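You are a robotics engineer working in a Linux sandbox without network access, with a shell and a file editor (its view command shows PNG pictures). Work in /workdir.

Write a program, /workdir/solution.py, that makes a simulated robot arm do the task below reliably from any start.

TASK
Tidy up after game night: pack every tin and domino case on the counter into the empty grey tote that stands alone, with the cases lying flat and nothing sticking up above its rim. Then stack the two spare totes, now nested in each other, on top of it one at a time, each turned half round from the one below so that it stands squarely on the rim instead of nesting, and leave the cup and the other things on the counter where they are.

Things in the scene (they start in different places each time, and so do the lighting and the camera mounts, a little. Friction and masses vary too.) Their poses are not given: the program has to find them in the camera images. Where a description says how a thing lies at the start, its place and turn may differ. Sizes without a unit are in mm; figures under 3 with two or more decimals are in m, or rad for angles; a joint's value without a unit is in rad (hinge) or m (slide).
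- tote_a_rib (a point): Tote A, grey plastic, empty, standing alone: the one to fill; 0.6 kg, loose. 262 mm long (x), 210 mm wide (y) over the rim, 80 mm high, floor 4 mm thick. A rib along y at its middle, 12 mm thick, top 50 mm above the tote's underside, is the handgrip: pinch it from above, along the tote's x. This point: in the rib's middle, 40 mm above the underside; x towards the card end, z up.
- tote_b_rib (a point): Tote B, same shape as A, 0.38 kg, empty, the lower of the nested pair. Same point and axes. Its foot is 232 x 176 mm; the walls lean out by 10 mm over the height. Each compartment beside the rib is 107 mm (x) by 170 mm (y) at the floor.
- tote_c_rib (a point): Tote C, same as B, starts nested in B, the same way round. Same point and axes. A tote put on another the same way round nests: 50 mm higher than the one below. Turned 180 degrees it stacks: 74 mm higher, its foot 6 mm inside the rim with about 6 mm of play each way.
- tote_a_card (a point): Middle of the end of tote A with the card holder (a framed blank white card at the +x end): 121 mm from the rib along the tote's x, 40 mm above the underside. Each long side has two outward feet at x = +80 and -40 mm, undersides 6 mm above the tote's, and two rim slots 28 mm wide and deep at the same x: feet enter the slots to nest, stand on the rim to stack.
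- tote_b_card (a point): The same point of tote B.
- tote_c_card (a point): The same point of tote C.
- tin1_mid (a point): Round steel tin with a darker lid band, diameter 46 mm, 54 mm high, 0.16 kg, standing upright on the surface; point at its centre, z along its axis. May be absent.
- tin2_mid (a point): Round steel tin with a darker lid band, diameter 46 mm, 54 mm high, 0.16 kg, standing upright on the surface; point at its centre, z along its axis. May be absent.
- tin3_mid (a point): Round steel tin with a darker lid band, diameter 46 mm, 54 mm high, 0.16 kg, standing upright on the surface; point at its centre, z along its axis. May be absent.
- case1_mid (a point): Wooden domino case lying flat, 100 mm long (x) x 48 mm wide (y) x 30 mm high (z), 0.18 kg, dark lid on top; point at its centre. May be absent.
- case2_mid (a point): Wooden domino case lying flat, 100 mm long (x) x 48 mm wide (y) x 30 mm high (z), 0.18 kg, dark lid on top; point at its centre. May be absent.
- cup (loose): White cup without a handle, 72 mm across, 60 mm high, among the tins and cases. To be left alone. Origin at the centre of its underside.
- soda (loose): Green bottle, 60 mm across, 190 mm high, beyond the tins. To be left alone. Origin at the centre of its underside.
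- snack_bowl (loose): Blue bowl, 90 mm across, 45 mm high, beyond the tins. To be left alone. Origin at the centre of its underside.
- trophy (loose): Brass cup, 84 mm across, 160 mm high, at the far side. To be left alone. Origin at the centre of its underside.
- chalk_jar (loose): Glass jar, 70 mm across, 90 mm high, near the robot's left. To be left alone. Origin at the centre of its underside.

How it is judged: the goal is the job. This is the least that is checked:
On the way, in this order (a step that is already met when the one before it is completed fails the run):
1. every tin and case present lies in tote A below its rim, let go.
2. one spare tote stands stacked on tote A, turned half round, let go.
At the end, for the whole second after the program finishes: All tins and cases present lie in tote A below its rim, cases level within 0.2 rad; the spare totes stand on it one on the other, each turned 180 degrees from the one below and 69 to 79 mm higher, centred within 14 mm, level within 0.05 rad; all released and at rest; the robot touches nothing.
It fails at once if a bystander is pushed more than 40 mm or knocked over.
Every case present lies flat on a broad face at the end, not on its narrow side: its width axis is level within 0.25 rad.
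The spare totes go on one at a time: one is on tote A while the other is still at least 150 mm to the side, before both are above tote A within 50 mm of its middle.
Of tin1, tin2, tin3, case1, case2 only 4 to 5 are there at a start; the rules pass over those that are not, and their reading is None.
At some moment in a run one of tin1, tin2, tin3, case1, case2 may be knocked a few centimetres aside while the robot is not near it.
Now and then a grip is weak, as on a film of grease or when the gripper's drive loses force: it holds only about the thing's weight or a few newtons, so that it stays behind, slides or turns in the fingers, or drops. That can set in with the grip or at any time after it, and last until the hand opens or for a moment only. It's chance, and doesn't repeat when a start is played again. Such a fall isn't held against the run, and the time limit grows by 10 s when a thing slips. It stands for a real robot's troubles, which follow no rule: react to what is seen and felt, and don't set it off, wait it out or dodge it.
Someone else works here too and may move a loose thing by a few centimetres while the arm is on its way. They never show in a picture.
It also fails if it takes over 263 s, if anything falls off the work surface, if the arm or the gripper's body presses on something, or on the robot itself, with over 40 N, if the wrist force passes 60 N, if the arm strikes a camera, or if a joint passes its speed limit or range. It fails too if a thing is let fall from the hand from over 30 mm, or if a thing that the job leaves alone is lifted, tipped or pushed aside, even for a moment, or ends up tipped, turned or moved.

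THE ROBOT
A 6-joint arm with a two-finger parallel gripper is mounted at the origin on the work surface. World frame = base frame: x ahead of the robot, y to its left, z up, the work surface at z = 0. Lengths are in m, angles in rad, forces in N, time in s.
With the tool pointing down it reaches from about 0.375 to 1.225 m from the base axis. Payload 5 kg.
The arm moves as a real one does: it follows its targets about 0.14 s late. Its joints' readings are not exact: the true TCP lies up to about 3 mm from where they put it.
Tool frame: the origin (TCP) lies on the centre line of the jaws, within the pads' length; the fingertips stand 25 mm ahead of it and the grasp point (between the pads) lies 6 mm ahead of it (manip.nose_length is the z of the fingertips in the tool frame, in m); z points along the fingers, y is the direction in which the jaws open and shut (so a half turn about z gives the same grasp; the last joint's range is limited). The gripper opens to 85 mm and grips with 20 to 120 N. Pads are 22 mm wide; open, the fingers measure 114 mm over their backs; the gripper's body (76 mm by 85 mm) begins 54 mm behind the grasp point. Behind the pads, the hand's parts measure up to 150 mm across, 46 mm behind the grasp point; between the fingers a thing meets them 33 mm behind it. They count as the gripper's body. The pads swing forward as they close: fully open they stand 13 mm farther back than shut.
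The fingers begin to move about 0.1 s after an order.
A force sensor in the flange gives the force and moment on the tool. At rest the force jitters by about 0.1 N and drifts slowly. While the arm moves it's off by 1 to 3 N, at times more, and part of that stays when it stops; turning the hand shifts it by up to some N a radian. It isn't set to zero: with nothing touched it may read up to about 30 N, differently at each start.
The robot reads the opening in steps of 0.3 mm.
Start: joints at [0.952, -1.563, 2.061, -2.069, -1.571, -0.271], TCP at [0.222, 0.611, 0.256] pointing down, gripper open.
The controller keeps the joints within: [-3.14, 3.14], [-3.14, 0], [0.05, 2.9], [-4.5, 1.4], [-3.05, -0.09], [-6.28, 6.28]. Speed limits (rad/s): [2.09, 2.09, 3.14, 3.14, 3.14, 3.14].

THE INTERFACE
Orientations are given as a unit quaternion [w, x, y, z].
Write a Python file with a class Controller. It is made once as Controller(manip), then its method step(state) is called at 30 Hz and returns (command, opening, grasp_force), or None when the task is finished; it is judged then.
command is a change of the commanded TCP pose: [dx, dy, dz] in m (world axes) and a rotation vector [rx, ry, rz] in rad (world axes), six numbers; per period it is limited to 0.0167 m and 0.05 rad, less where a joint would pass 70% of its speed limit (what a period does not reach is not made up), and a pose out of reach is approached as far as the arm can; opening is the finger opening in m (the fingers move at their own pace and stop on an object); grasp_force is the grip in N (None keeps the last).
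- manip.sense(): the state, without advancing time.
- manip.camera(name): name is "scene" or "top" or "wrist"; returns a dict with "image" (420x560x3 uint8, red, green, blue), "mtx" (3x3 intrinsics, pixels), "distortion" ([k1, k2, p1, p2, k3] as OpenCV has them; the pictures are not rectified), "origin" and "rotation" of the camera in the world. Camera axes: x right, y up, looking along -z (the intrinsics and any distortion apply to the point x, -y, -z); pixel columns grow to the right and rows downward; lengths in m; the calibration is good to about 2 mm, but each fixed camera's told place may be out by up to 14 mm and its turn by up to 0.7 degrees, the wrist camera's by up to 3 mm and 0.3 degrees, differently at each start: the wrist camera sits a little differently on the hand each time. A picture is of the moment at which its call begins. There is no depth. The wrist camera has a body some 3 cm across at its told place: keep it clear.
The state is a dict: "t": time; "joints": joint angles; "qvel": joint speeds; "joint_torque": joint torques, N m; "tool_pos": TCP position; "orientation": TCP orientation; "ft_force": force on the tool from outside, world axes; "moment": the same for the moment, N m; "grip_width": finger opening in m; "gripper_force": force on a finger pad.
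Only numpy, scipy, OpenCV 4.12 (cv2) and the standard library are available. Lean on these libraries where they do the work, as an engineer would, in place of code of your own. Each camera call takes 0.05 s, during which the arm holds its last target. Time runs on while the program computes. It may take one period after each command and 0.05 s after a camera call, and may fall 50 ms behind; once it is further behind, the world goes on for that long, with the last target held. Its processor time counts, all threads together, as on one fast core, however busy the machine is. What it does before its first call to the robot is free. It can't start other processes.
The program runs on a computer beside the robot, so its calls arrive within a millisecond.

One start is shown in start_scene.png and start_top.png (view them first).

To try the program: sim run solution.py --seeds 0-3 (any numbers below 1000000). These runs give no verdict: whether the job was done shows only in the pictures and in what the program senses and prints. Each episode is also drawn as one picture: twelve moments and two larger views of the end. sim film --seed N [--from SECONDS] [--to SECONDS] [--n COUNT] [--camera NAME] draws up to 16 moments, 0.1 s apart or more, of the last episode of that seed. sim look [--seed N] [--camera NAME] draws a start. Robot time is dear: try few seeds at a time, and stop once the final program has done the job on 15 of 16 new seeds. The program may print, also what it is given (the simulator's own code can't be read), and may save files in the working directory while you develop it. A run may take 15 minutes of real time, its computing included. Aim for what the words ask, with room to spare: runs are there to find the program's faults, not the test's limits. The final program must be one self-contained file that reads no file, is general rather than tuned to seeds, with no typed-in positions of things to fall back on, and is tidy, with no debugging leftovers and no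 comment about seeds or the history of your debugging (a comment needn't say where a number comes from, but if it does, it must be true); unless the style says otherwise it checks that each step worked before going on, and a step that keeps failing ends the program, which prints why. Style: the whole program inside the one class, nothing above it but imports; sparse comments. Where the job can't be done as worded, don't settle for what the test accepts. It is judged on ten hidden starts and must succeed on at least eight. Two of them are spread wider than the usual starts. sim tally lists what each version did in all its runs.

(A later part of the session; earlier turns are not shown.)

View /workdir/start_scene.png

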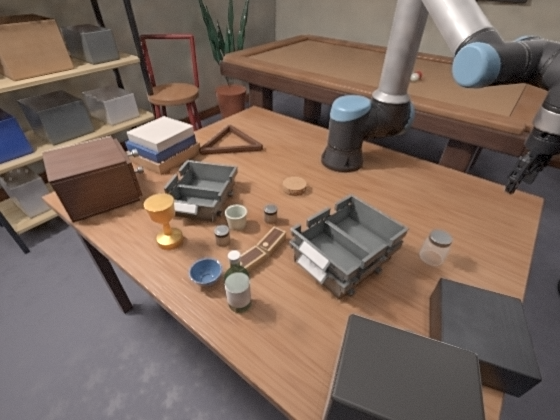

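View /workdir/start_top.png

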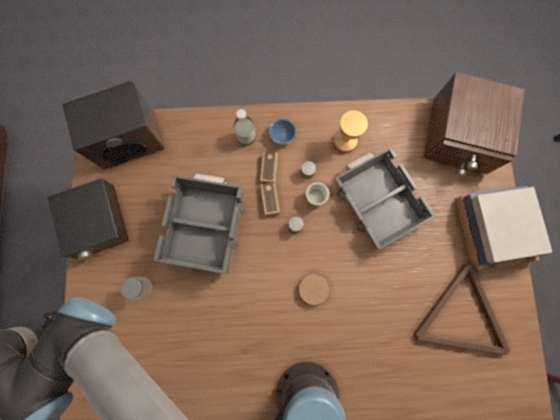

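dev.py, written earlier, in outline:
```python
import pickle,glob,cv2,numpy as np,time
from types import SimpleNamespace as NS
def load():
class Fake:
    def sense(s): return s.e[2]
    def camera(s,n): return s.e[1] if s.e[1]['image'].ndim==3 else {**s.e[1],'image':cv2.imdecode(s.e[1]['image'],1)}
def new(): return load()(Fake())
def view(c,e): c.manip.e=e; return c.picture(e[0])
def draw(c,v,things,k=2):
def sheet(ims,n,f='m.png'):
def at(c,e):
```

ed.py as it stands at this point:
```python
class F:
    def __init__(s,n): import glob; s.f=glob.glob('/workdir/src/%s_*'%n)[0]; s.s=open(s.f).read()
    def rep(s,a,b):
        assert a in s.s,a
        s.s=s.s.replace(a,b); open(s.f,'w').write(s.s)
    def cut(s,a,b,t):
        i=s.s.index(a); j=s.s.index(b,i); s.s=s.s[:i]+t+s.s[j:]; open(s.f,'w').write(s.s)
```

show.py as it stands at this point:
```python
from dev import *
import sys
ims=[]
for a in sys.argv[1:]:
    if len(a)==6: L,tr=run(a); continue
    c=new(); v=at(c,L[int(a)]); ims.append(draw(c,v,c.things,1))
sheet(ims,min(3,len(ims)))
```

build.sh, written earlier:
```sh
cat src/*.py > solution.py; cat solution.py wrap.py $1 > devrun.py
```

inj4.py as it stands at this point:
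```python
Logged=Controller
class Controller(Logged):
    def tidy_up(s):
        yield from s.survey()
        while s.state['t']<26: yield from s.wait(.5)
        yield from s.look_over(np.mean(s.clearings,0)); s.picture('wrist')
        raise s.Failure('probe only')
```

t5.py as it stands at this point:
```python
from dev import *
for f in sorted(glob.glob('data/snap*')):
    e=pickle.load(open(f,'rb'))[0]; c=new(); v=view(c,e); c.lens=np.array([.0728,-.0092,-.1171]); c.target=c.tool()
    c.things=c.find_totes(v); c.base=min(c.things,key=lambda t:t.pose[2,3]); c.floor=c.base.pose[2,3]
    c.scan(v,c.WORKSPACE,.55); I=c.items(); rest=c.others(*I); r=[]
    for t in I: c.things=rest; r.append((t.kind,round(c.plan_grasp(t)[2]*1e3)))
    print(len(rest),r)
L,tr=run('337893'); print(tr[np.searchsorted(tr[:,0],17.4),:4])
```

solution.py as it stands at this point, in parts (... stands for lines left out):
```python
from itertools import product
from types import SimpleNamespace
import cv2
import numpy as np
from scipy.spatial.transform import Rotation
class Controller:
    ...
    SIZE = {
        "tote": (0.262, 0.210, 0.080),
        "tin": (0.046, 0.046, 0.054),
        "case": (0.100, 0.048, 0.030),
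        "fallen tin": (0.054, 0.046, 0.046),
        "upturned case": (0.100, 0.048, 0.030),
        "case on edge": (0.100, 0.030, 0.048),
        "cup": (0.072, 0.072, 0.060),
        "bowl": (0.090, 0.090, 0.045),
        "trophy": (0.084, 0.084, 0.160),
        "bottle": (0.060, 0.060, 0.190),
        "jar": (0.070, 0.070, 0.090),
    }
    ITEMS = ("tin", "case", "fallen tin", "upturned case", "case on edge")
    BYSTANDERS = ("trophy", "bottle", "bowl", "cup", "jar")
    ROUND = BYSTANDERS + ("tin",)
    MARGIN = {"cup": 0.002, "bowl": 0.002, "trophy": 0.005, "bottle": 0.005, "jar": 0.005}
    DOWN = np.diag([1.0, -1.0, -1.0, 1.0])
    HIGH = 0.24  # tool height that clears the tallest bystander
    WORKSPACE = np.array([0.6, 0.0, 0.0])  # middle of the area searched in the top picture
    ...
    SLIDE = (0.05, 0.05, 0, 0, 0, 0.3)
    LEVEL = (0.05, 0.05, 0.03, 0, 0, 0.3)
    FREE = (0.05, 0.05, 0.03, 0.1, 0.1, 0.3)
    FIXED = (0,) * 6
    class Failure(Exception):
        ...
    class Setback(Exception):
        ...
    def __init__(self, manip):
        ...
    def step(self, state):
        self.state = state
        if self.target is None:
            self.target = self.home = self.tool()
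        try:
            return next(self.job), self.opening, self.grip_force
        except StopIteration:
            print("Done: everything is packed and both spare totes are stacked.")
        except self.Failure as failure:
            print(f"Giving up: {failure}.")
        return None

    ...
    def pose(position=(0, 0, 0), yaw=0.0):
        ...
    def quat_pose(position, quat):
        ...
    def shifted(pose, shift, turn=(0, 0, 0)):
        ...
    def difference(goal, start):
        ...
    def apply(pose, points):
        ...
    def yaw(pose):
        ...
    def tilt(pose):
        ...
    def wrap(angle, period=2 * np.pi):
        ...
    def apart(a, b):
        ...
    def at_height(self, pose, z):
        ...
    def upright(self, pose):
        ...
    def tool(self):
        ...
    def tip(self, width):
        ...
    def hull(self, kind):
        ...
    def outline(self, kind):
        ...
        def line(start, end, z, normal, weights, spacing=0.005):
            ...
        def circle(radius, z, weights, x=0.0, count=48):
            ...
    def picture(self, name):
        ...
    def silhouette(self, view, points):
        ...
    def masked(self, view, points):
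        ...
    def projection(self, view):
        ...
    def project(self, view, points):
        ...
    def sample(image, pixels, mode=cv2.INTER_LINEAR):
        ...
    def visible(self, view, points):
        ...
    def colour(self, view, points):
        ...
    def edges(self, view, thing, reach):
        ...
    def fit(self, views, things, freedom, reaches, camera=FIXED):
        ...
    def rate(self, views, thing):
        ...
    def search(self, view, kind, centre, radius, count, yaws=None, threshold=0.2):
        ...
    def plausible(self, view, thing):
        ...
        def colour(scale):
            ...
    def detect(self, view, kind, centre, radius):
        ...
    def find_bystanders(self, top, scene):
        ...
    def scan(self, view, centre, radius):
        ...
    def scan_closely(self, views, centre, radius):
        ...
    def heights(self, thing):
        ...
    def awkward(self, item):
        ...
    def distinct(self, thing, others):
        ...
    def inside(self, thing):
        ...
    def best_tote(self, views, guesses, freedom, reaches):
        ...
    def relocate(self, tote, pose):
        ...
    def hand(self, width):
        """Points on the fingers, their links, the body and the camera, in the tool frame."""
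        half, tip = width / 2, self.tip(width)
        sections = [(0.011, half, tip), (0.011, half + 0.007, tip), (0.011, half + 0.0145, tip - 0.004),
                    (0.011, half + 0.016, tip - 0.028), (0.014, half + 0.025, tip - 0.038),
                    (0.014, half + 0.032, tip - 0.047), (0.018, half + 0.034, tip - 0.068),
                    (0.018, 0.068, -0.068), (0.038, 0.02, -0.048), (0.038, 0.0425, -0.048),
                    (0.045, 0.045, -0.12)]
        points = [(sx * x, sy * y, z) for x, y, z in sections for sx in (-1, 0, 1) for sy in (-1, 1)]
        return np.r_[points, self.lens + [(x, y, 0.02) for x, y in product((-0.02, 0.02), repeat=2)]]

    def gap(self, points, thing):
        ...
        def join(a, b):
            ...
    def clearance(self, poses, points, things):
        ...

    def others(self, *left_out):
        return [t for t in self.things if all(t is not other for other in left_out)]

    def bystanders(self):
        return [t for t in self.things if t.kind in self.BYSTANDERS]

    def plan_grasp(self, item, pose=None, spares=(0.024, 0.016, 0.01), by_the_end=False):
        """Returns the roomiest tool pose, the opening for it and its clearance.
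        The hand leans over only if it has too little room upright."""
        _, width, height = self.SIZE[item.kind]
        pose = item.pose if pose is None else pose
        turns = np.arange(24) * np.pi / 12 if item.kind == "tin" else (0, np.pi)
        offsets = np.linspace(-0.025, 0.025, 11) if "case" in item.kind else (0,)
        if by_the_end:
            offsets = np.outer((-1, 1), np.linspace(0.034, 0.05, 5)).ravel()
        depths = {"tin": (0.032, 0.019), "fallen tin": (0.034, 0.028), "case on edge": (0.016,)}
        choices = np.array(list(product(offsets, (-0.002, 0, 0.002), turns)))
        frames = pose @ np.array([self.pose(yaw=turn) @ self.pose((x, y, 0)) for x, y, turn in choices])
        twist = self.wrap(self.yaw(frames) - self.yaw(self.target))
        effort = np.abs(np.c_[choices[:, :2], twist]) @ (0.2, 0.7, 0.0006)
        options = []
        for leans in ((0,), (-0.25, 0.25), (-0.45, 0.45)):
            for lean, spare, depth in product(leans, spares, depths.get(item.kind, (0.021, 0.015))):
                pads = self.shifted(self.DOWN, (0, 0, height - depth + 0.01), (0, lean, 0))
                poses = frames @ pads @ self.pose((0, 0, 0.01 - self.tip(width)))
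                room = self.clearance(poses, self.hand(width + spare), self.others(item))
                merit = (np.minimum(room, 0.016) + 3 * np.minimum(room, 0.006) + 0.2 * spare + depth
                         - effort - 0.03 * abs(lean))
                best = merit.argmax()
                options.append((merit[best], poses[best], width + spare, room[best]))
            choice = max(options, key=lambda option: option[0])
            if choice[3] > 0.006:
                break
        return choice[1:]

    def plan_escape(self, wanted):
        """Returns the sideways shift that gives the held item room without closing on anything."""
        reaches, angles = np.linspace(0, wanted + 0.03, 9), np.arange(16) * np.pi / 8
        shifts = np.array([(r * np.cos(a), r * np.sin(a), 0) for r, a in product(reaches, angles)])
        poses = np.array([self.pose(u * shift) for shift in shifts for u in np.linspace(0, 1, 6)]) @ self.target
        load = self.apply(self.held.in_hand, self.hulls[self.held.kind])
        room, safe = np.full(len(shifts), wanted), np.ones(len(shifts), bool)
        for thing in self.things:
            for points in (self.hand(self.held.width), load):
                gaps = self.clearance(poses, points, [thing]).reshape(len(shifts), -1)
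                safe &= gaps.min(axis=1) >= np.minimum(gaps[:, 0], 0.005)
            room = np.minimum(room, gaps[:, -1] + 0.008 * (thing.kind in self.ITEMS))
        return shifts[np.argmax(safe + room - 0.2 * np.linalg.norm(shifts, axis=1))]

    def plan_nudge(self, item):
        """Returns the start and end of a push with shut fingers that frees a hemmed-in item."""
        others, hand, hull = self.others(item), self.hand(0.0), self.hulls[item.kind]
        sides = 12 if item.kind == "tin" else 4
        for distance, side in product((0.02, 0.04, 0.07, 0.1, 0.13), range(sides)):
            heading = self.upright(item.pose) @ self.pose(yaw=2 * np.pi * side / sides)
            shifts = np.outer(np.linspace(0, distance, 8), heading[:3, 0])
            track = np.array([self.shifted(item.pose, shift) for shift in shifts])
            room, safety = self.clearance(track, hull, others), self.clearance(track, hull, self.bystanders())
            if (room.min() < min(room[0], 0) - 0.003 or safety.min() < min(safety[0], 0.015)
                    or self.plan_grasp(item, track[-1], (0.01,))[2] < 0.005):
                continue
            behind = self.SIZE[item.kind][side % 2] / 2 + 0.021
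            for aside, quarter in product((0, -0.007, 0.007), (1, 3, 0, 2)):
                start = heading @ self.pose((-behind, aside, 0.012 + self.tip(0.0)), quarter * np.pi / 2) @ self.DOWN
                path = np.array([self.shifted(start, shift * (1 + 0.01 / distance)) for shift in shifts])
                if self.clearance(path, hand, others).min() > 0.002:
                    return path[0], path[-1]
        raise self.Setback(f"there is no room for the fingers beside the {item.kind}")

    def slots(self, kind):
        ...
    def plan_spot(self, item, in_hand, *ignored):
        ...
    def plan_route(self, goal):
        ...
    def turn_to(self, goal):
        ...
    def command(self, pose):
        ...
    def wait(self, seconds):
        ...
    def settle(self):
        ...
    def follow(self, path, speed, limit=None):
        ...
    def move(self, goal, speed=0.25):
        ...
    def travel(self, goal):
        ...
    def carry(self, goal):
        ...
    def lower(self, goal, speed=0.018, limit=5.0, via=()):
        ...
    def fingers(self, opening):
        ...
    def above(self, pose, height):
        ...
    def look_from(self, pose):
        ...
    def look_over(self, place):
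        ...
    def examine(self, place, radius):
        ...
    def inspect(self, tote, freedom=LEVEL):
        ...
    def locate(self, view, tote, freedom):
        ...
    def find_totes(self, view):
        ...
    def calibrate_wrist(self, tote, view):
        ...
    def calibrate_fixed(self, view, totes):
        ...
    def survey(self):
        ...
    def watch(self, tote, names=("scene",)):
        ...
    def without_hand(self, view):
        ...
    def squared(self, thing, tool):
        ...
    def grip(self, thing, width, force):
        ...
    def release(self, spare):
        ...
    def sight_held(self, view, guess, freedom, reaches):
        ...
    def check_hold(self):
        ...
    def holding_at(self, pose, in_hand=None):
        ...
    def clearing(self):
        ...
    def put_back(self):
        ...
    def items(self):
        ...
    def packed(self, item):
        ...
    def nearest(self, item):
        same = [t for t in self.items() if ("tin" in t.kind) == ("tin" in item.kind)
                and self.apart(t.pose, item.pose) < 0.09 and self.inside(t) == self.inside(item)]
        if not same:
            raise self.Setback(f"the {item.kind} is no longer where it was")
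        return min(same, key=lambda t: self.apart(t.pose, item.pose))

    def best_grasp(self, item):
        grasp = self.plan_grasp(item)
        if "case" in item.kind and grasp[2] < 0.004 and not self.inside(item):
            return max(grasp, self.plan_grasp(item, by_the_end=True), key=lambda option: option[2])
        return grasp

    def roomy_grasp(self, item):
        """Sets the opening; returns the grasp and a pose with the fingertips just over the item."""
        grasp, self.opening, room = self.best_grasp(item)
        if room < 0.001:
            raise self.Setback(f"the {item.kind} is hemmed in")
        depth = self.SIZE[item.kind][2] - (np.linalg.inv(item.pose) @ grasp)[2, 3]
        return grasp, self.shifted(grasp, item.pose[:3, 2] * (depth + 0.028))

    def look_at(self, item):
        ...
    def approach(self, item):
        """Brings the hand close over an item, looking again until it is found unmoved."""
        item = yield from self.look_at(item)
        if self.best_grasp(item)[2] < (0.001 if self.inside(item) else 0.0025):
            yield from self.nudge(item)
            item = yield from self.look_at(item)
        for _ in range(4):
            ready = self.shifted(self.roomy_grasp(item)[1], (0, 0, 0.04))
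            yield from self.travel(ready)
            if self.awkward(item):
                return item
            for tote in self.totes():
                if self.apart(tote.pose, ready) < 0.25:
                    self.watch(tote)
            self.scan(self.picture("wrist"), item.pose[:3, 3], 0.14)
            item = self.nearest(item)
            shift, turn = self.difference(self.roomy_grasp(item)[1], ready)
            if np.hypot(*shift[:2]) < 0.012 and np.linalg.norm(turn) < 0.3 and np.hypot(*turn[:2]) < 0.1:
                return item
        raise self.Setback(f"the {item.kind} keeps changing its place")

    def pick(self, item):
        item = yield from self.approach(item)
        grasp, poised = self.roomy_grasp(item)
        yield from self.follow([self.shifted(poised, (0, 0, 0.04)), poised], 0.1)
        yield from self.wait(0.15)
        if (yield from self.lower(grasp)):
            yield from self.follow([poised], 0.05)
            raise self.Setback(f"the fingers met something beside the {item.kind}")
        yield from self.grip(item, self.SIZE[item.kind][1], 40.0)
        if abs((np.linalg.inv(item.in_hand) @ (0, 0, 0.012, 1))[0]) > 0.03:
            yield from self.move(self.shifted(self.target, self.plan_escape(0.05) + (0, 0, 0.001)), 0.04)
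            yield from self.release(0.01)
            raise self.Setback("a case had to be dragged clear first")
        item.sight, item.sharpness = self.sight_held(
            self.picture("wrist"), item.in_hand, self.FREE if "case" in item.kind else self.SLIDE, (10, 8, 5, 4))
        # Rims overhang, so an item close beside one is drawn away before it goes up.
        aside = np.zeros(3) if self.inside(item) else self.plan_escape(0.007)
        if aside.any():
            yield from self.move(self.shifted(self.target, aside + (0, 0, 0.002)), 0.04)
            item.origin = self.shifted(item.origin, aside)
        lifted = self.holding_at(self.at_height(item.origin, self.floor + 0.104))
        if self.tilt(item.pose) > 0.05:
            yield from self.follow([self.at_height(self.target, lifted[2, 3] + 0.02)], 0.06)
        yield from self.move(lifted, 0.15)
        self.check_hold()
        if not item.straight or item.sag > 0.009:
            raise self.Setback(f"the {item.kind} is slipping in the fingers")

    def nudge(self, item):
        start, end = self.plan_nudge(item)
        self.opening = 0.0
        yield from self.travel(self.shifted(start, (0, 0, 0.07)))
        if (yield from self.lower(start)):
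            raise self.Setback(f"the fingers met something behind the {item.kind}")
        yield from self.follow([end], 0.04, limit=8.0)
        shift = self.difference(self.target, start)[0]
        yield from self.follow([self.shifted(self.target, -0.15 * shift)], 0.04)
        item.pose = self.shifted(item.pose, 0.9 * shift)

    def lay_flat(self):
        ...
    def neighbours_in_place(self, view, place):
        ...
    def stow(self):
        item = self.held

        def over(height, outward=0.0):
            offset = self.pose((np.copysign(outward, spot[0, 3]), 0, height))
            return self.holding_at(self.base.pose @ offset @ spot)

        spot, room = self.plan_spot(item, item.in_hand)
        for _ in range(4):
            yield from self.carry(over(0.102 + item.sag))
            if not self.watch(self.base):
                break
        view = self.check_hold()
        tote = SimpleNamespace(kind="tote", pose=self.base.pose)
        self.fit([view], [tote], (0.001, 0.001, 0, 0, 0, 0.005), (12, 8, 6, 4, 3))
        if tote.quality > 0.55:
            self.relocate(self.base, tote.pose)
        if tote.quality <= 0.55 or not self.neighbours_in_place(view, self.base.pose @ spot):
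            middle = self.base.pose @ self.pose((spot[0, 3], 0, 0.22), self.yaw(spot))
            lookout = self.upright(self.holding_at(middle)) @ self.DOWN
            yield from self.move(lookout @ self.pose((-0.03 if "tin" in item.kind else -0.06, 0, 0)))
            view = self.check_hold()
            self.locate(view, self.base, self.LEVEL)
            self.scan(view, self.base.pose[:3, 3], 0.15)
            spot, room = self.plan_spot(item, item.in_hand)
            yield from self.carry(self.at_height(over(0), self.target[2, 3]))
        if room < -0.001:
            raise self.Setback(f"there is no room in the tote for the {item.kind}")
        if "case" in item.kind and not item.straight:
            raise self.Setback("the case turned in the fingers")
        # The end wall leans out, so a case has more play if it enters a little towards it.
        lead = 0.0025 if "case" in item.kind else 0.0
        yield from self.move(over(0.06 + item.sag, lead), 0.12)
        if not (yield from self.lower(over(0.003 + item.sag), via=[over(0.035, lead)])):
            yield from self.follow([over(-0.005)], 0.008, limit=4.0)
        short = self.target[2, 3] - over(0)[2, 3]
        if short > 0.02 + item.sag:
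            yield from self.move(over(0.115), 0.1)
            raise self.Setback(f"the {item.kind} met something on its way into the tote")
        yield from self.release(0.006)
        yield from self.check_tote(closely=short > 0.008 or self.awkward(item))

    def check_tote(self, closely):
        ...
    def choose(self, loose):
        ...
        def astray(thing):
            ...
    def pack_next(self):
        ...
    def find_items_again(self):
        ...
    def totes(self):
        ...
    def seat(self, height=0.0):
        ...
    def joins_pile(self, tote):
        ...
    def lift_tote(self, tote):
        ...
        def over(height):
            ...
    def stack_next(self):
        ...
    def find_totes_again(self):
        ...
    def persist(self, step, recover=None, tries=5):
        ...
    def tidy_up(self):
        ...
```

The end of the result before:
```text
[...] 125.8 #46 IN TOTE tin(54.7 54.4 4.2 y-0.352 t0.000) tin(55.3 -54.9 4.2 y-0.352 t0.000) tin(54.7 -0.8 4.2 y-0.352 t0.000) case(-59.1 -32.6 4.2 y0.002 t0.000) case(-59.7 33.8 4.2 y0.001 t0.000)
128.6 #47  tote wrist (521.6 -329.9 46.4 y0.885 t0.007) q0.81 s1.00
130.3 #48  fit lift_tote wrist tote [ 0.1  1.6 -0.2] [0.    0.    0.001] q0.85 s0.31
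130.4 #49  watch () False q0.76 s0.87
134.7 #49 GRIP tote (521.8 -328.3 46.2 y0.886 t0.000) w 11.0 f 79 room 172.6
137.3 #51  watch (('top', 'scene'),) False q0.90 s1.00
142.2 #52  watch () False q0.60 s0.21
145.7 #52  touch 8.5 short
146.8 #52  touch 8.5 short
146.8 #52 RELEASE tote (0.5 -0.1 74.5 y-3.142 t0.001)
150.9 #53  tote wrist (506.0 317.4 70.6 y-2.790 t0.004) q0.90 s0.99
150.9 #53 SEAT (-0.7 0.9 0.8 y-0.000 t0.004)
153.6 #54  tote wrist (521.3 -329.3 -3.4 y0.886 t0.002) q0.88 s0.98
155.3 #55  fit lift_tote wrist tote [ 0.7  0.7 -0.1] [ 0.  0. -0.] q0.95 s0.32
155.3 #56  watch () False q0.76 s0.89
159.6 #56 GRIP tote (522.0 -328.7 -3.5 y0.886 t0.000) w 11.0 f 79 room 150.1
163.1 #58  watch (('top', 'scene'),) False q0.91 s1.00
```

```bash
cd /workdir; awk 'length>120' solution.py; grep -n "print\|#" solution.py; time sim run solution.py --seeds 200-207
```

```text
34:    HIGH = 0.24  # tool height that clears the tallest bystander
35:    WORKSPACE = np.array([0.6, 0.0, 0.0])  # middle of the area searched in the top picture
37:    # How far a fit may move a pose: x, y, z, then turns about them.
80:            print("Done: everything is packed and both spare totes are stacked.")
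82:            print(f"Giving up: {failure}.")
85:    # Geometry
155:    # Vision
514:    # Planning
645:            # The camera should face the tote's middle and the neighbours it has to check.
687:    # Motion
780:    # Looking around
911:    # Gripping
982:    # Packing
1057:        # Rims overhang, so an item close beside one is drawn away before it goes up.
1134:        # The end wall leans out, so a case has more play if it enters a little towards it.
1206:    # Stacking
1262:            # The load hides most of the pile, so back off to measure it properly.
1289:    # The job
1302:                print(f"Trying again at {self.state['t']:.0f} s: {setback}.")
seed 200: ran (156.8 s, 2.85 s of it while the program computed)
  peaks (forces smoothed over 0.04 s; joint_speed as a share of its limit): {'wrist_N': 17.28, 'joint_speed': 0.43}
  printed:
    Done: everything is packed and both spare totes are stacked.
seed 201: ran (114.58 s, 6.67 s of it while the program computed)
  peaks (forces smoothed over 0.04 s; joint_speed as a share of its limit): {'wrist_N': 11.71, 'joint_speed': 0.41}; upsets: ['case1 knocked at 10.1 s']
  printed:
    Trying again at 96 s: there is no room for the fingers beside the case.
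    Trying again at 100 s: there is no room for the fingers beside the case.
    Trying again at 105 s: there is no room for the fingers beside the case.
    Trying again at 109 s: there is no room for the fingers beside the case.
    Giving up: there is no room for the fingers beside the case.
seed 202: ran (166.82 s, 2.74 s of it while the program computed)
  peaks (forces smoothed over 0.04 s; joint_speed as a share of its limit): {'wrist_N': 14.44, 'joint_speed': 0.53}; upsets: ['tin2 knocked at 34.8 s']
  printed:
    Trying again at 26 s: the case slipped out of the fingers.
    Done: everything is packed and both spare totes are stacked.
seed 203: ran (173.59 s, 2.56 s of it while the program computed)
  peaks (forces smoothed over 0.04 s; joint_speed as a share of its limit): {'wrist_N': 13.99, 'joint_speed': 0.49}; upsets: ['case2 knocked at 13.7 s', 'tin1 was moved 23 mm at 42.7 s']
  printed:
    Done: everything is packed and both spare totes are stacked.
seed 204: ran (159.13 s, 3.5 s of it while the program computed)
  peaks (forces smoothed over 0.04 s; joint_speed as a share of its limit): {'wrist_N': 12.89, 'joint_speed': 0.43}; upsets: ['tin1 knocked at 25.1 s']
  printed:
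    Done: everything is packed and both spare totes are stacked.
seed 205: ran (116.31 s, 4.76 s of it while the program computed)
  peaks (forces smoothed over 0.04 s; joint_speed as a share of its limit): {'wrist_N': 14.0, 'joint_speed': 0.44}; upsets: ['tin1 knocked at 12.6 s', 'tin1 was moved 21 mm at 19.7 s']
  printed:
    Trying again at 87 s: the tin slipped out of the fingers.
    Trying again at 110 s: there is no room for the fingers beside the tin.
    Trying again at 111 s: there is no room for the fingers beside the tin.
    Trying again at 112 s: there is no room for the fingers beside the tin.
    Trying again at 113 s: there is no room for the fingers beside the tin.
    Giving up: there is no room for the fingers beside the tin.
seed 206: ran (154.42 s, 2.78 s of it while the program computed)
  peaks (forces smoothed over 0.04 s; joint_speed as a share of its limit): {'wrist_N': 13.61, 'joint_speed': 0.5}; upsets: ['tin1 was moved 22 mm at 20.5 s', 'case1 knocked at 56.1 s']
  printed:
    Done: everything is packed and both spare totes are stacked.
seed 207: ran (169.12 s, 2.79 s of it while the program computed)
  peaks (forces smoothed over 0.04 s; joint_speed as a share of its limit): {'wrist_N': 14.38, 'joint_speed': 0.58}; upsets: ['tin1 was moved 16 mm at 18.5 s', 'case1 knocked at 43.1 s']
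  printed:
    Done: everything is packed and both spare totes are stacked.
seed 200 drawn, picture: /workdir/pics/film_54_200.png
seed 201 drawn, picture: /workdir/pics/film_54_201.png
seed 202 drawn, picture: /workdir/pics/film_54_202.png
seed 203 drawn, picture: /workdir/pics/film_54_203.png
seed 204 drawn, picture: /workdir/pics/film_54_204.png
seed 205 drawn, picture: /workdir/pics/film_54_205.png
seed 206 drawn, picture: /workdir/pics/film_54_206.png
seed 207 drawn, picture: /workdir/pics/film_54_207.png
8 run

real	7m15.878s
user	0m0.040s
sys	0m0.011s
```

```bash
cd /workdir; python3 -c "
from dev import *
sheet([cv2.imread('pics/film_54_%d.png'%s)[675:] for s in (201,205)],1)"; sim film --seed 205 --from 83 --to 108 --n 12 --camera wrist
```

View /workdir/m.png

```text
picture: /workdir/pics/part_3_205.png
```

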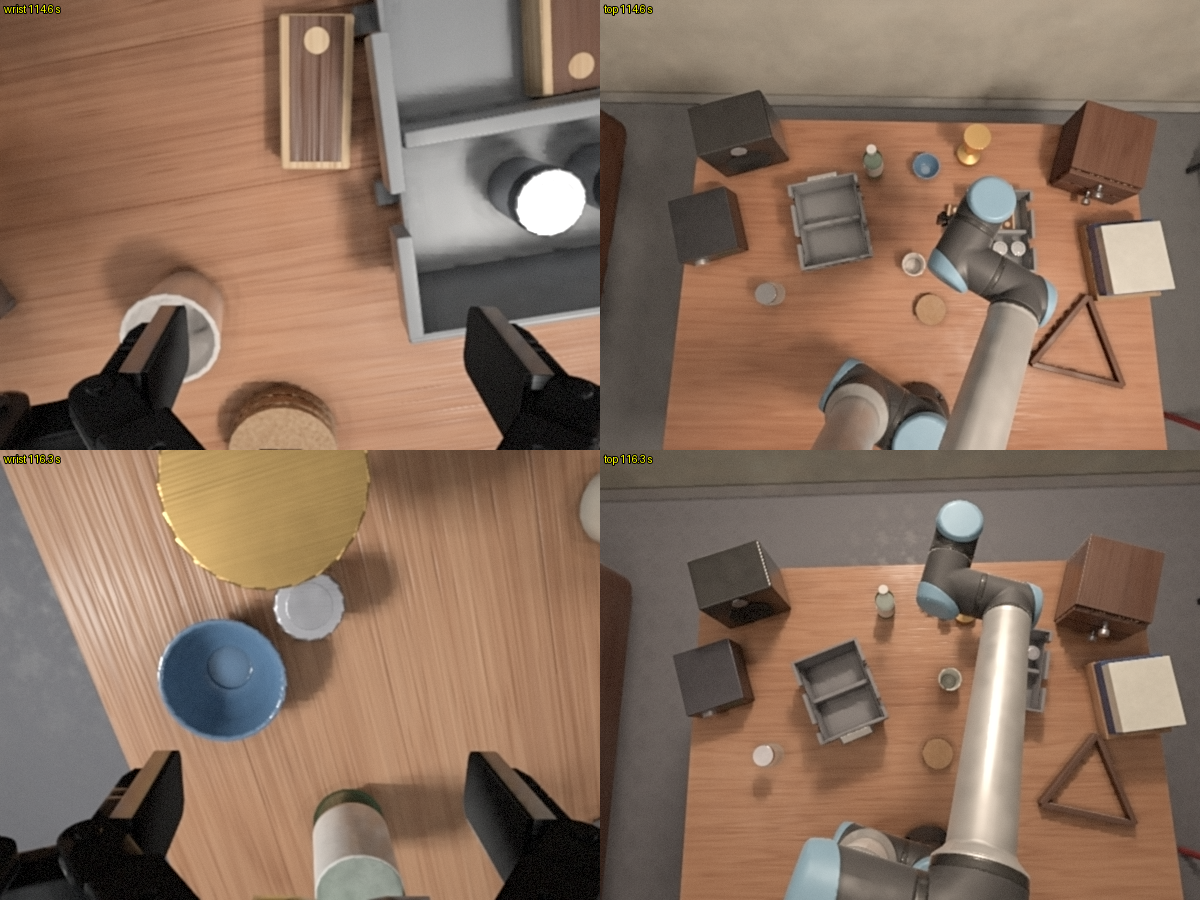

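```bash
cd /workdir; python3 - <<'E'
from ed import F
f=F('c')
f.rep("(0.045, 0.045, -0.12)]","(0.045, 0.045, -0.12), (0.05, 0.05, -0.19)]")
f.cut("    def plan_grasp(","        choices = np.array(list",'''    def plan_grasp(self, item, pose=None, spares=(0.024, 0.016, 0.01), pinch=False):
        """Returns the roomiest tool pose, the opening for it and its clearance. The hand leans
        over only if it has too little room upright. A pinch need only be good for dragging."""
        _, width, height = self.SIZE[item.kind]
        pose = item.pose if pose is None else pose
        turns = np.arange(24) * np.pi / 12 if item.kind == "tin" else (0, np.pi)
        offsets = np.linspace(-0.025, 0.025, 11) if "case" in item.kind else (0,)
        depths = {"tin": (0.032, 0.019), "fallen tin": (0.034, 0.028), "case on edge": (0.016,)}
        depths = depths.get(item.kind, (0.021, 0.015))
        if pinch:
            offsets = np.linspace(-0.05, 0.05, 21) if "case" in item.kind else (-0.007, 0, 0.007)
            depths = depths if item.kind == "fallen tin" else (0.019, 0.012, 0.007)
''')
f.rep('''        for leans in ((0,), (-0.25, 0.25), (-0.45, 0.45)):
            for lean, spare, depth in product(leans, spares, depths.get(item.kind, (0.021, 0.015))):''','''        for leans in [(0,), (-0.25, 0.25), (-0.45, 0.45)] + [(-0.7, 0.7)] * pinch:
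            for lean, spare, depth in product(leans, spares, depths):''')
f.cut("    def plan_escape","        room, safe =",'''    def plan_escape(self, item, tool, width, wanted):
        """Returns the sideways shift of hand and item that gives the item room without closing on anything."""
        reaches, angles = np.linspace(0, wanted + 0.03, 9), np.arange(16) * np.pi / 8
        shifts = np.array([(r * np.cos(a), r * np.sin(a), 0) for r, a in product(reaches, angles)])
        poses = np.array([self.pose(u * shift) for shift in shifts for u in np.linspace(0, 1, 6)]) @ tool
        load = self.apply(np.linalg.inv(tool) @ item.pose, self.hulls[item.kind])
''')
f.rep('''        for thing in self.things:
            for points in (self.hand(self.held.width), load):''','''        for thing in self.others(item):
            for points in (self.hand(width), load):''')
f.rep('''    def plan_nudge(self''','''    def plan_press(self, item):
        """Returns the roomiest tool pose with the shut fingertips on the item's top, and its clearance."""
        top = (0, 0, self.SIZE[item.kind][2])
        choices = np.array(list(product(np.arange(8) * np.pi / 4, (0, -0.2, 0.2, -0.4, 0.4))))
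        poses = np.array([item.pose @ self.pose(top, turn) @ self.shifted(self.DOWN, 0, (0, lean, 0))
                          for turn, lean in choices]) @ self.pose((0, 0, -self.tip(0.0)))
        room = self.clearance(poses, self.hand(0.0), self.others(item))
        best = np.argmax(np.minimum(room, 0.01) - 0.005 * np.abs(choices[:, 1]))
        return poses[best], room[best]

    def plan_nudge(self''')
f.rep('''        raise self.Setback(f"there is no room for the fingers beside the {item.kind}")
''','''        return None
''')
f.rep("that frees a hemmed-in item.","that frees the item, if there is one.")
f=F('e')
f.cut("    def best_grasp","    def roomy_grasp",'''    def best_grasp(self, item):
        grasp = self.plan_grasp(item)
        item.pinched = False
        if grasp[2] < 0.004 and not self.inside(item):
            pinch = self.plan_grasp(item, spares=(0.016, 0.008), pinch=True)
            item.pinched = pinch[2] > grasp[2] + 0.002 or grasp[2] < 0.0025
        return pinch if item.pinched else grasp

''')
f.cut("        if abs((np.linalg.inv(item.in_hand)","        item.sight, item.sharp",'''        if item.pinched:
            aside = self.plan_escape(item, self.target, item.width, 0.05)
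            yield from self.move(self.shifted(self.target, aside + (0, 0, 0.001)), 0.04)
            yield from self.release(0.01)
            raise self.Setback(f"a {item.kind} had to be dragged clear first")
''')
f.rep("self.plan_escape(0.007)","self.plan_escape(item, self.target, item.width, 0.007)")
f.rep('''            yield from self.nudge(item)
''','''            push = self.plan_nudge(item)
            yield from self.nudge(item, *push) if push else self.slide(item)
''')
f.rep('''    def nudge(self, item):
        start, end = self.plan_nudge(item)
''','''    def slide(self, item):
        """Draws a hemmed-in case away by the friction of the fingertips on its top."""
        press, room = self.plan_press(item)
        aside = self.plan_escape(item, press, 0.0, 0.055)
        if item.kind not in ("case", "upturned case") or room < 0.002 or not aside.any():
            raise self.Setback(f"there is no room for the fingers beside the {item.kind}")
        self.opening = 0.0
        yield from self.travel(self.shifted(press, (0, 0, 0.08)))
        yield from self.move(self.shifted(press, (0, 0, 0.012)), 0.1)
        rest = self.state["ft_force"][2]
        if not (yield from self.lower(self.shifted(press, (0, 0, -0.008)), 0.008)):
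            raise self.Setback("the fingers missed the top of the case")
        lowest = self.target[2, 3] - 0.003
        steps = round(np.linalg.norm(aside) / 0.0007)
        for step in range(-12, steps):
            rise = 2e-6 * (self.state["ft_force"][2] - rest - 12.0)
            yield from self.command(self.shifted(self.target, aside / steps * (step >= 0) + (0, 0, rise)))
            if self.target[2, 3] < lowest:
                break
        item.pose = self.shifted(item.pose, aside / 2)

    def nudge(self, item, start, end):
''')
E
cat > inj5.py <<'E'
Logged=Controller
class Controller(Logged):
    def choose(s,loose):
        for t in loose: print(t.kind,P(t.pose),s.plan_grasp(t)[2],s.best_grasp(t)[2])
        return min(loose,key=lambda t:s.plan_grasp(t)[2])
    def tidy_up(s):
        yield from s.survey(); print([t.kind+P(t.pose) for t in s.bystanders()+s.totes()])
        try: yield from s.pack_next()
        except s.Setback as e: print(e)
        yield from s.look_over(s.target[:3,3]); yield from s.travel(s.home); s.things=s.totes(); s.find_bystanders(s.picture('top'),s.picture('scene'))
        print([t.kind+P(t.pose) for t in s.bystanders()+s.totes()])
        raise s.Failure('probe only')
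E
sh build.sh inj5.py; cp devrun.py devinj.py; sh build.sh; sim run devinj.py --seeds 201,205
```

```text
seed 201: ran (55.86 s, 2.67 s of it while the program computed)
  peaks (forces smoothed over 0.04 s; joint_speed as a share of its limit): {'wrist_N': 14.8, 'joint_speed': 0.42}; upsets: ['case1 knocked at 10.1 s']
  printed:
    count 4 4 bystanders 5
    ['bottle(766.4 146.8 -4.7 y0.000 t0.000)', 'trophy(826.0 -169.3 -4.7 y0.000 t0.000)', 'jar(354.0 452.9 -4.7 y0.000 t0.000)', 'bowl(771.5 -25.4 -4.7 y-0.000 t0.000)', 'cup(446.5 14.5 -4.7 y0.000 t0.000)', 'tote(568.6 268.9 45.5 y0.224 t0.000)', 'tote(555.4 -253.6 -4.7 y0.005 t0.000)']
    case (551.6 41.4 -4.7 y-0.160 t0.000) 0.030473276921424847 0.030473276921424847
    tin (695.4 66.7 -4.7 y-0.000 t0.000) 0.021880042765827126 0.021880042765827126
    tin (658.7 -19.6 -4.7 y0.000 t0.000) 0.018149690646037303 0.018149690646037303
    case (594.6 -116.6 -4.7 y-0.178 t0.000) -0.0076250985898783236 -0.005117931423747904
    ['bottle(766.5 146.9 -4.7 y0.000 t0.000)', 'trophy(826.0 -169.3 -4.7 y0.000 t0.000)', 'bowl(770.1 -22.2 -4.7 y-0.000 t0.000)', 'cup(446.8 15.1 -4.7 y-0.000 t0.000)', 'jar(354.0 452.9 -4.7 y0.000 t0.000)', 'tote(568.6 268.9 45.5 y0.224 t0.000)', 'tote(555.3 -253.8 -5.1 y0.004 t0.000)']
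    Giving up: probe only.
    data/run_342482
seed 205: ran (35.05 s, 2.72 s of it while the program computed)
  peaks (forces smoothed over 0.04 s; joint_speed as a share of its limit): {'wrist_N': 5.89, 'joint_speed': 0.44}; upsets: ['tin1 knocked at 12.6 s', 'tin1 was moved 21 mm at 18.5 s']
  printed:
    count 5 5 bystanders 5
    ['bottle(782.9 113.2 -1.3 y-0.000 t0.000)', 'trophy(769.3 -145.5 -1.3 y0.000 t0.000)', 'jar(318.1 479.6 -1.3 y-0.000 t0.000)', 'bowl(839.5 -42.4 -1.3 y-0.000 t0.000)', 'cup(538.1 -84.2 -1.3 y-0.000 t0.000)', 'tote(503.6 250.6 48.4 y-2.770 t0.000)', 'tote(572.1 -278.7 -1.3 y-0.195 t0.000)']
    case (718.5 42.9 -1.3 y-0.104 t0.000) 0.013412648871430951 0.013412648871430951
    tin (599.5 52.4 -1.3 y0.000 t0.000) 0.019683046401879938 0.019683046401879938
    tin (746.3 -76.5 -1.3 y0.000 t0.000) 0.006097535598740056 0.006097535598740056
    tin (629.5 -37.2 -1.3 y-0.000 t0.000) 0.029029524657480356 0.029029524657480356
    case (445.1 0.3 -1.3 y-0.304 t0.000) 0.041120146256899734 0.041120146256899734
    a tin had to be dragged clear first
    ['bottle(782.7 113.2 -1.3 y-0.000 t0.000)', 'trophy(769.4 -145.4 -1.3 y0.000 t0.000)', 'bowl(833.6 -44.6 -1.3 y-0.000 t0.000)', 'jar(317.9 479.6 -1.3 y0.000 t0.000)', 'cup(537.4 -83.2 -1.3 y0.000 t0.000)', 'tote(503.6 250.6 48.4 y-2.770 t0.000)', 'tote(572.1 -278.7 -1.3 y-0.195 t0.000)']
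    Giving up: probe only.
    data/run_350556
seed 201 drawn, picture: /workdir/pics/film_56_201.png
seed 205 drawn, picture: /workdir/pics/film_56_205.png
2 run
```

```bash
cd /workdir; for n in 350556 342482; do grep -E "scan wrist" data/run_$n.log | sed -E 's/^([0-9.]+ #[0-9]+).*(bowl\([^)]*\) [^ ]*).*/\1 \2/' | cut -c1-200; grep -E "GRIP|RELEASE|touch" data/run_$n.log; done; python3 show.py 350556 9 10 11 342482 9 10 12; python3 - <<'E'
from dev import *
L,tr=run('342482'); m=(tr[:,0]>22)&(tr[:,0]<30)&(tr[:,3]<.058); print(tr[m][::8,:7].round(4))
E
```

View /workdir/m.png

```text
17.0 #8 bowl(839.5 -42.4 -1.3 y-0.000 t0.000) 0.88/0.78
18.7 #9 bowl(837.6 -42.4 -1.3 y-0.000 t0.000) 0.88/0.71
21.1 #10 scan wrist 5
30.2 #11 bowl(839.2 -42.5 -1.3 y0.000 t0.000) 0.90/0.88
24.8 #10 GRIP tin (766.8 -78.9 -1.3 y-0.000 t0.000) w 44.4 f 41 room 2.8
26.6 #10 RELEASE tin (93.4 245.5 0.5 y1.243 t0.000)
16.9 #8 bowl(771.5 -25.4 -4.7 y-0.000 t0.000) 0.92/0.96
19.1 #9 scan wrist 4 case(593.9 -115.3 -4.7 y-0.174 t0.000) 0.81/1.00 tin(658.5 -19.6 -4.7 y-0.000 t0.000) 0.56/1.00
31.7 #10 scan wrist 4 case(551.1 42.6 -4.7 y-0.160 t0.000) 0.95/1.00 case(557.9 -78.3 -4.7 y-0.170 t0.000) 0.95/1.00 tin(657.0 -19.2 -4.7 y-0.000 t0.000) 0.73/0.97
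33.0 #12 scan wrist 4 case(558.2 -77.9 -4.7 y-0.169 t0.000) 0.96/1.00
49.0 #17 scan wrist 4 case(614.3 -286.6 -0.7 y-0.002 t0.000) 0.95/1.00
50.7 #18 scan wrist 4 case(614.4 -286.9 -0.7 y-0.002 t0.000) 0.92/0.98
24.5 #9  touch 10.9 short
25.6 #9  touch 10.9 short
36.3 #12 GRIP case (558.2 -77.9 -4.7 y-0.169 t0.000) w 47.4 f 42 room 7.8
44.9 #16  touch 4.7 short
44.9 #16 RELEASE case (60.3 -32.2 3.7 y0.000 t0.001)
[[23.7917  0.5939 -0.1152  0.0578  1.2398  7.8533  2.3556]
 [24.0583  0.5939 -0.1153  0.0557  0.5788  7.8223  1.9382]
 [24.325   0.5939 -0.1153  0.0536  1.3266  7.8413  2.1029]
 [24.5917  0.5941 -0.1153  0.0533  1.8324  7.7643  2.4613]
 [24.8583  0.594  -0.1153  0.055   1.2387  8.1685  2.2073]
 [25.125   0.594  -0.1153  0.0552  1.1819  8.0399  1.7671]
 [25.3917  0.594  -0.1153  0.0541  1.1217  8.0846  2.2913]
 [25.6583  0.5942 -0.1154  0.0533  1.633   7.6696  2.7104]
 [25.925   0.5942 -0.1154  0.0533 -0.3513  8.6813  7.552 ]
 [26.1917  0.5932 -0.1144  0.0533  1.9991  6.526   5.7432]
 [26.4583  0.5896 -0.1107  0.0533  3.0432  6.5626  7.5368]
 [26.725   0.5858 -0.1068  0.0532  2.4853  6.594   8.5131]
 [26.9917  0.5819 -0.1029  0.0532  2.9204  6.0787  9.4466]
 [27.2583  0.578  -0.099   0.0532  3.1419  5.6273 10.4785]
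 [27.525   0.5742 -0.0951  0.0532  3.1006  6.4637 11.1529]
 [27.7917  0.5703 -0.0912  0.0532  3.3778  5.972  12.255 ]
 [28.0583  0.5664 -0.0872  0.0532  3.1891  6.1921 12.4927]
 [28.325   0.5624 -0.0833  0.0532  3.6651  5.9866 12.4839]
 [28.6667  0.5579 -0.0787  0.0532  3.6398  6.017  13.5688]]
```

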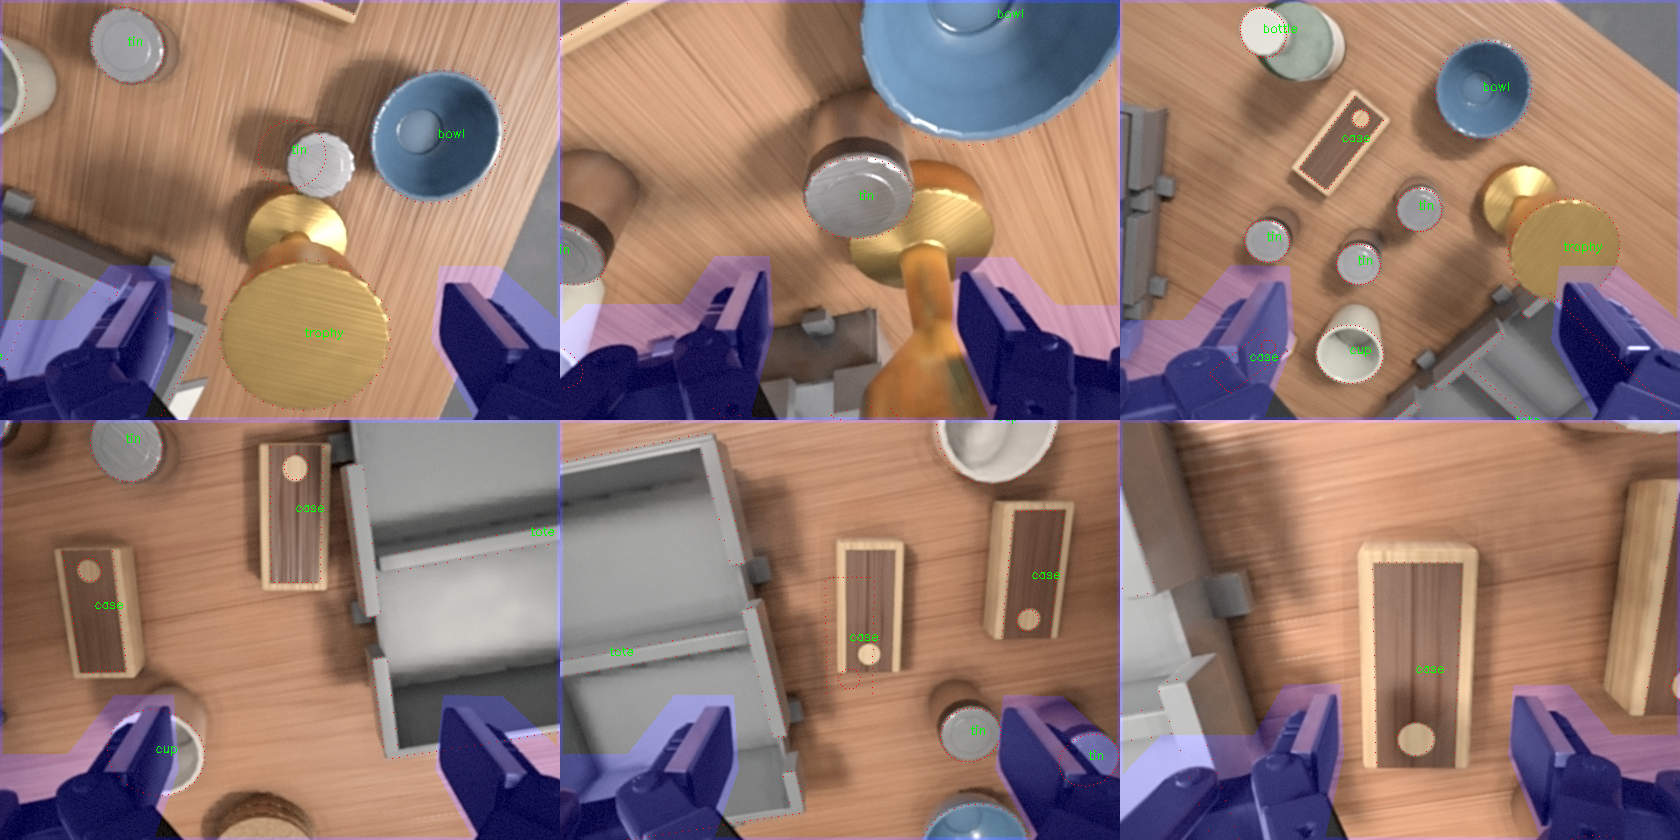

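```bash
cd /workdir; python3 - <<'E'
from ed import F
f=F('e')
f.cut("        if self.best_grasp(item)[2] < (0.001","        for _ in range(4):\n            ready",'''        for free in (self.nudge, self.slide) if item.kind == "tin" else (self.slide, self.nudge):
            if self.best_grasp(item)[2] > (0.001 if self.inside(item) else 0.0025):
                break
            if (yield from free(item)):
                item = yield from self.look_at(item)
''')
f.rep('''        if item.kind not in ("case", "upturned case") or room < 0.002 or not aside.any():
            raise self.Setback(f"there is no room for the fingers beside the {item.kind}")
''','''        if item.kind in ("fallen tin", "case on edge") or room < 0.002 or not aside.any():
            return False
''')
f.rep("Draws a hemmed-in case away by the friction of the fingertips on its top.","Draws a hemmed-in item away by the friction of the fingertips on its top, if it can.")
f.rep('"the fingers missed the top of the case"','f"the fingers missed the top of the {item.kind}"')
f.rep('''aside / 2)

    def nudge(self, item, start, end):
''','''aside / 2)
        return True

    def nudge(self, item):
        push = self.plan_nudge(item)
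        if push is None:
            return False
        start, end = push
''')
f.rep("0.9 * shift)\n","0.9 * shift)\n        return True\n")
f.rep('f"the {item.kind} is hemmed in"','f"there is no room for the fingers beside the {item.kind}"')
E
cat > mc.py <<'E'
from dev import *
from multiprocessing import Pool
from collections import Counter
def go(f):
    E=pickle.load(open(f,'rb')); c=new(); v=view(c,E[0]); c.lens=np.array([.0728,-.0092,-.1171]); c.target=c.tool(); rng=np.random.default_rng(1)
    c.things=c.find_totes(v)[:2]; c.base=min(c.things,key=lambda t:t.pose[2,3]); c.floor=0
    for t in c.things: t.pose[2,3]=0 if t is c.base else .05; c.fit([v],[t],c.SLIDE,(3,2))
    c.find_bystanders(v,v); c.scan(v,c.WORKSPACE,.55); I=c.items(); rest=c.others(*I); out=[]
    for t in I:
        p0=t.pose; c.things=rest+[t]
        for k in range(12):
            a=rng.uniform(0,6.3); d=rng.uniform(.02,.06); y=rng.uniform(-.2,.2); t.pose=p0
            for u in np.linspace(0,1,20):
                p=c.shifted(p0,(u*d*np.cos(a),u*d*np.sin(a),0),(0,0,u*y))
                if c.clearance(p[None],c.hulls[t.kind],rest)[0]<-.007: break
                t.pose=p
            h=[]
            for n in range(4):
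                g,o,r=c.best_grasp(t)
                if r>.0025:
                    if not t.pinched: h.append('ok' if c.plan_spot(t,c.squared(t,g))[1]>-.001 else 'NOSPOT'); break
                    h.append('pinch'); t.pose=c.shifted(t.pose,c.plan_escape(t,g,.047,.05)); continue
                pr,rm=c.plan_press(t); s=c.plan_escape(t,pr,0,.055); can=rm>.002 and s.any(); pu=None if can and t.kind=='case' else c.plan_nudge(t)
                if pu: h.append('nudge'); t.pose=c.shifted(t.pose,.9*(pu[1]-pu[0])[:3,3])
                elif can: h.append('slide'); t.pose=c.shifted(t.pose,s)
                else: h.append('STUCK %.4f %s %s'%(rm,s.any(),[x.kind for x in rest if c.clearance(t.pose[None],c.hulls[t.kind],[x])[0]<.03])); break
            out.append((t.kind,*h))
    return out
if __name__=='__main__':
    for k,n in Counter(sum(Pool(4).map(go,glob.glob('data/snap*')),[])).most_common(): print(n,k)
E
OMP_NUM_THREADS=1 OPENBLAS_NUM_THREADS=1 python3 mc.py
```

```text
408 ('tin', 'ok')
193 ('case', 'ok')
9 ('case', 'pinch', 'ok')
1 ('case', 'slide', 'STUCK 0.0203 False []')
1 ('case', 'slide', 'ok')
```

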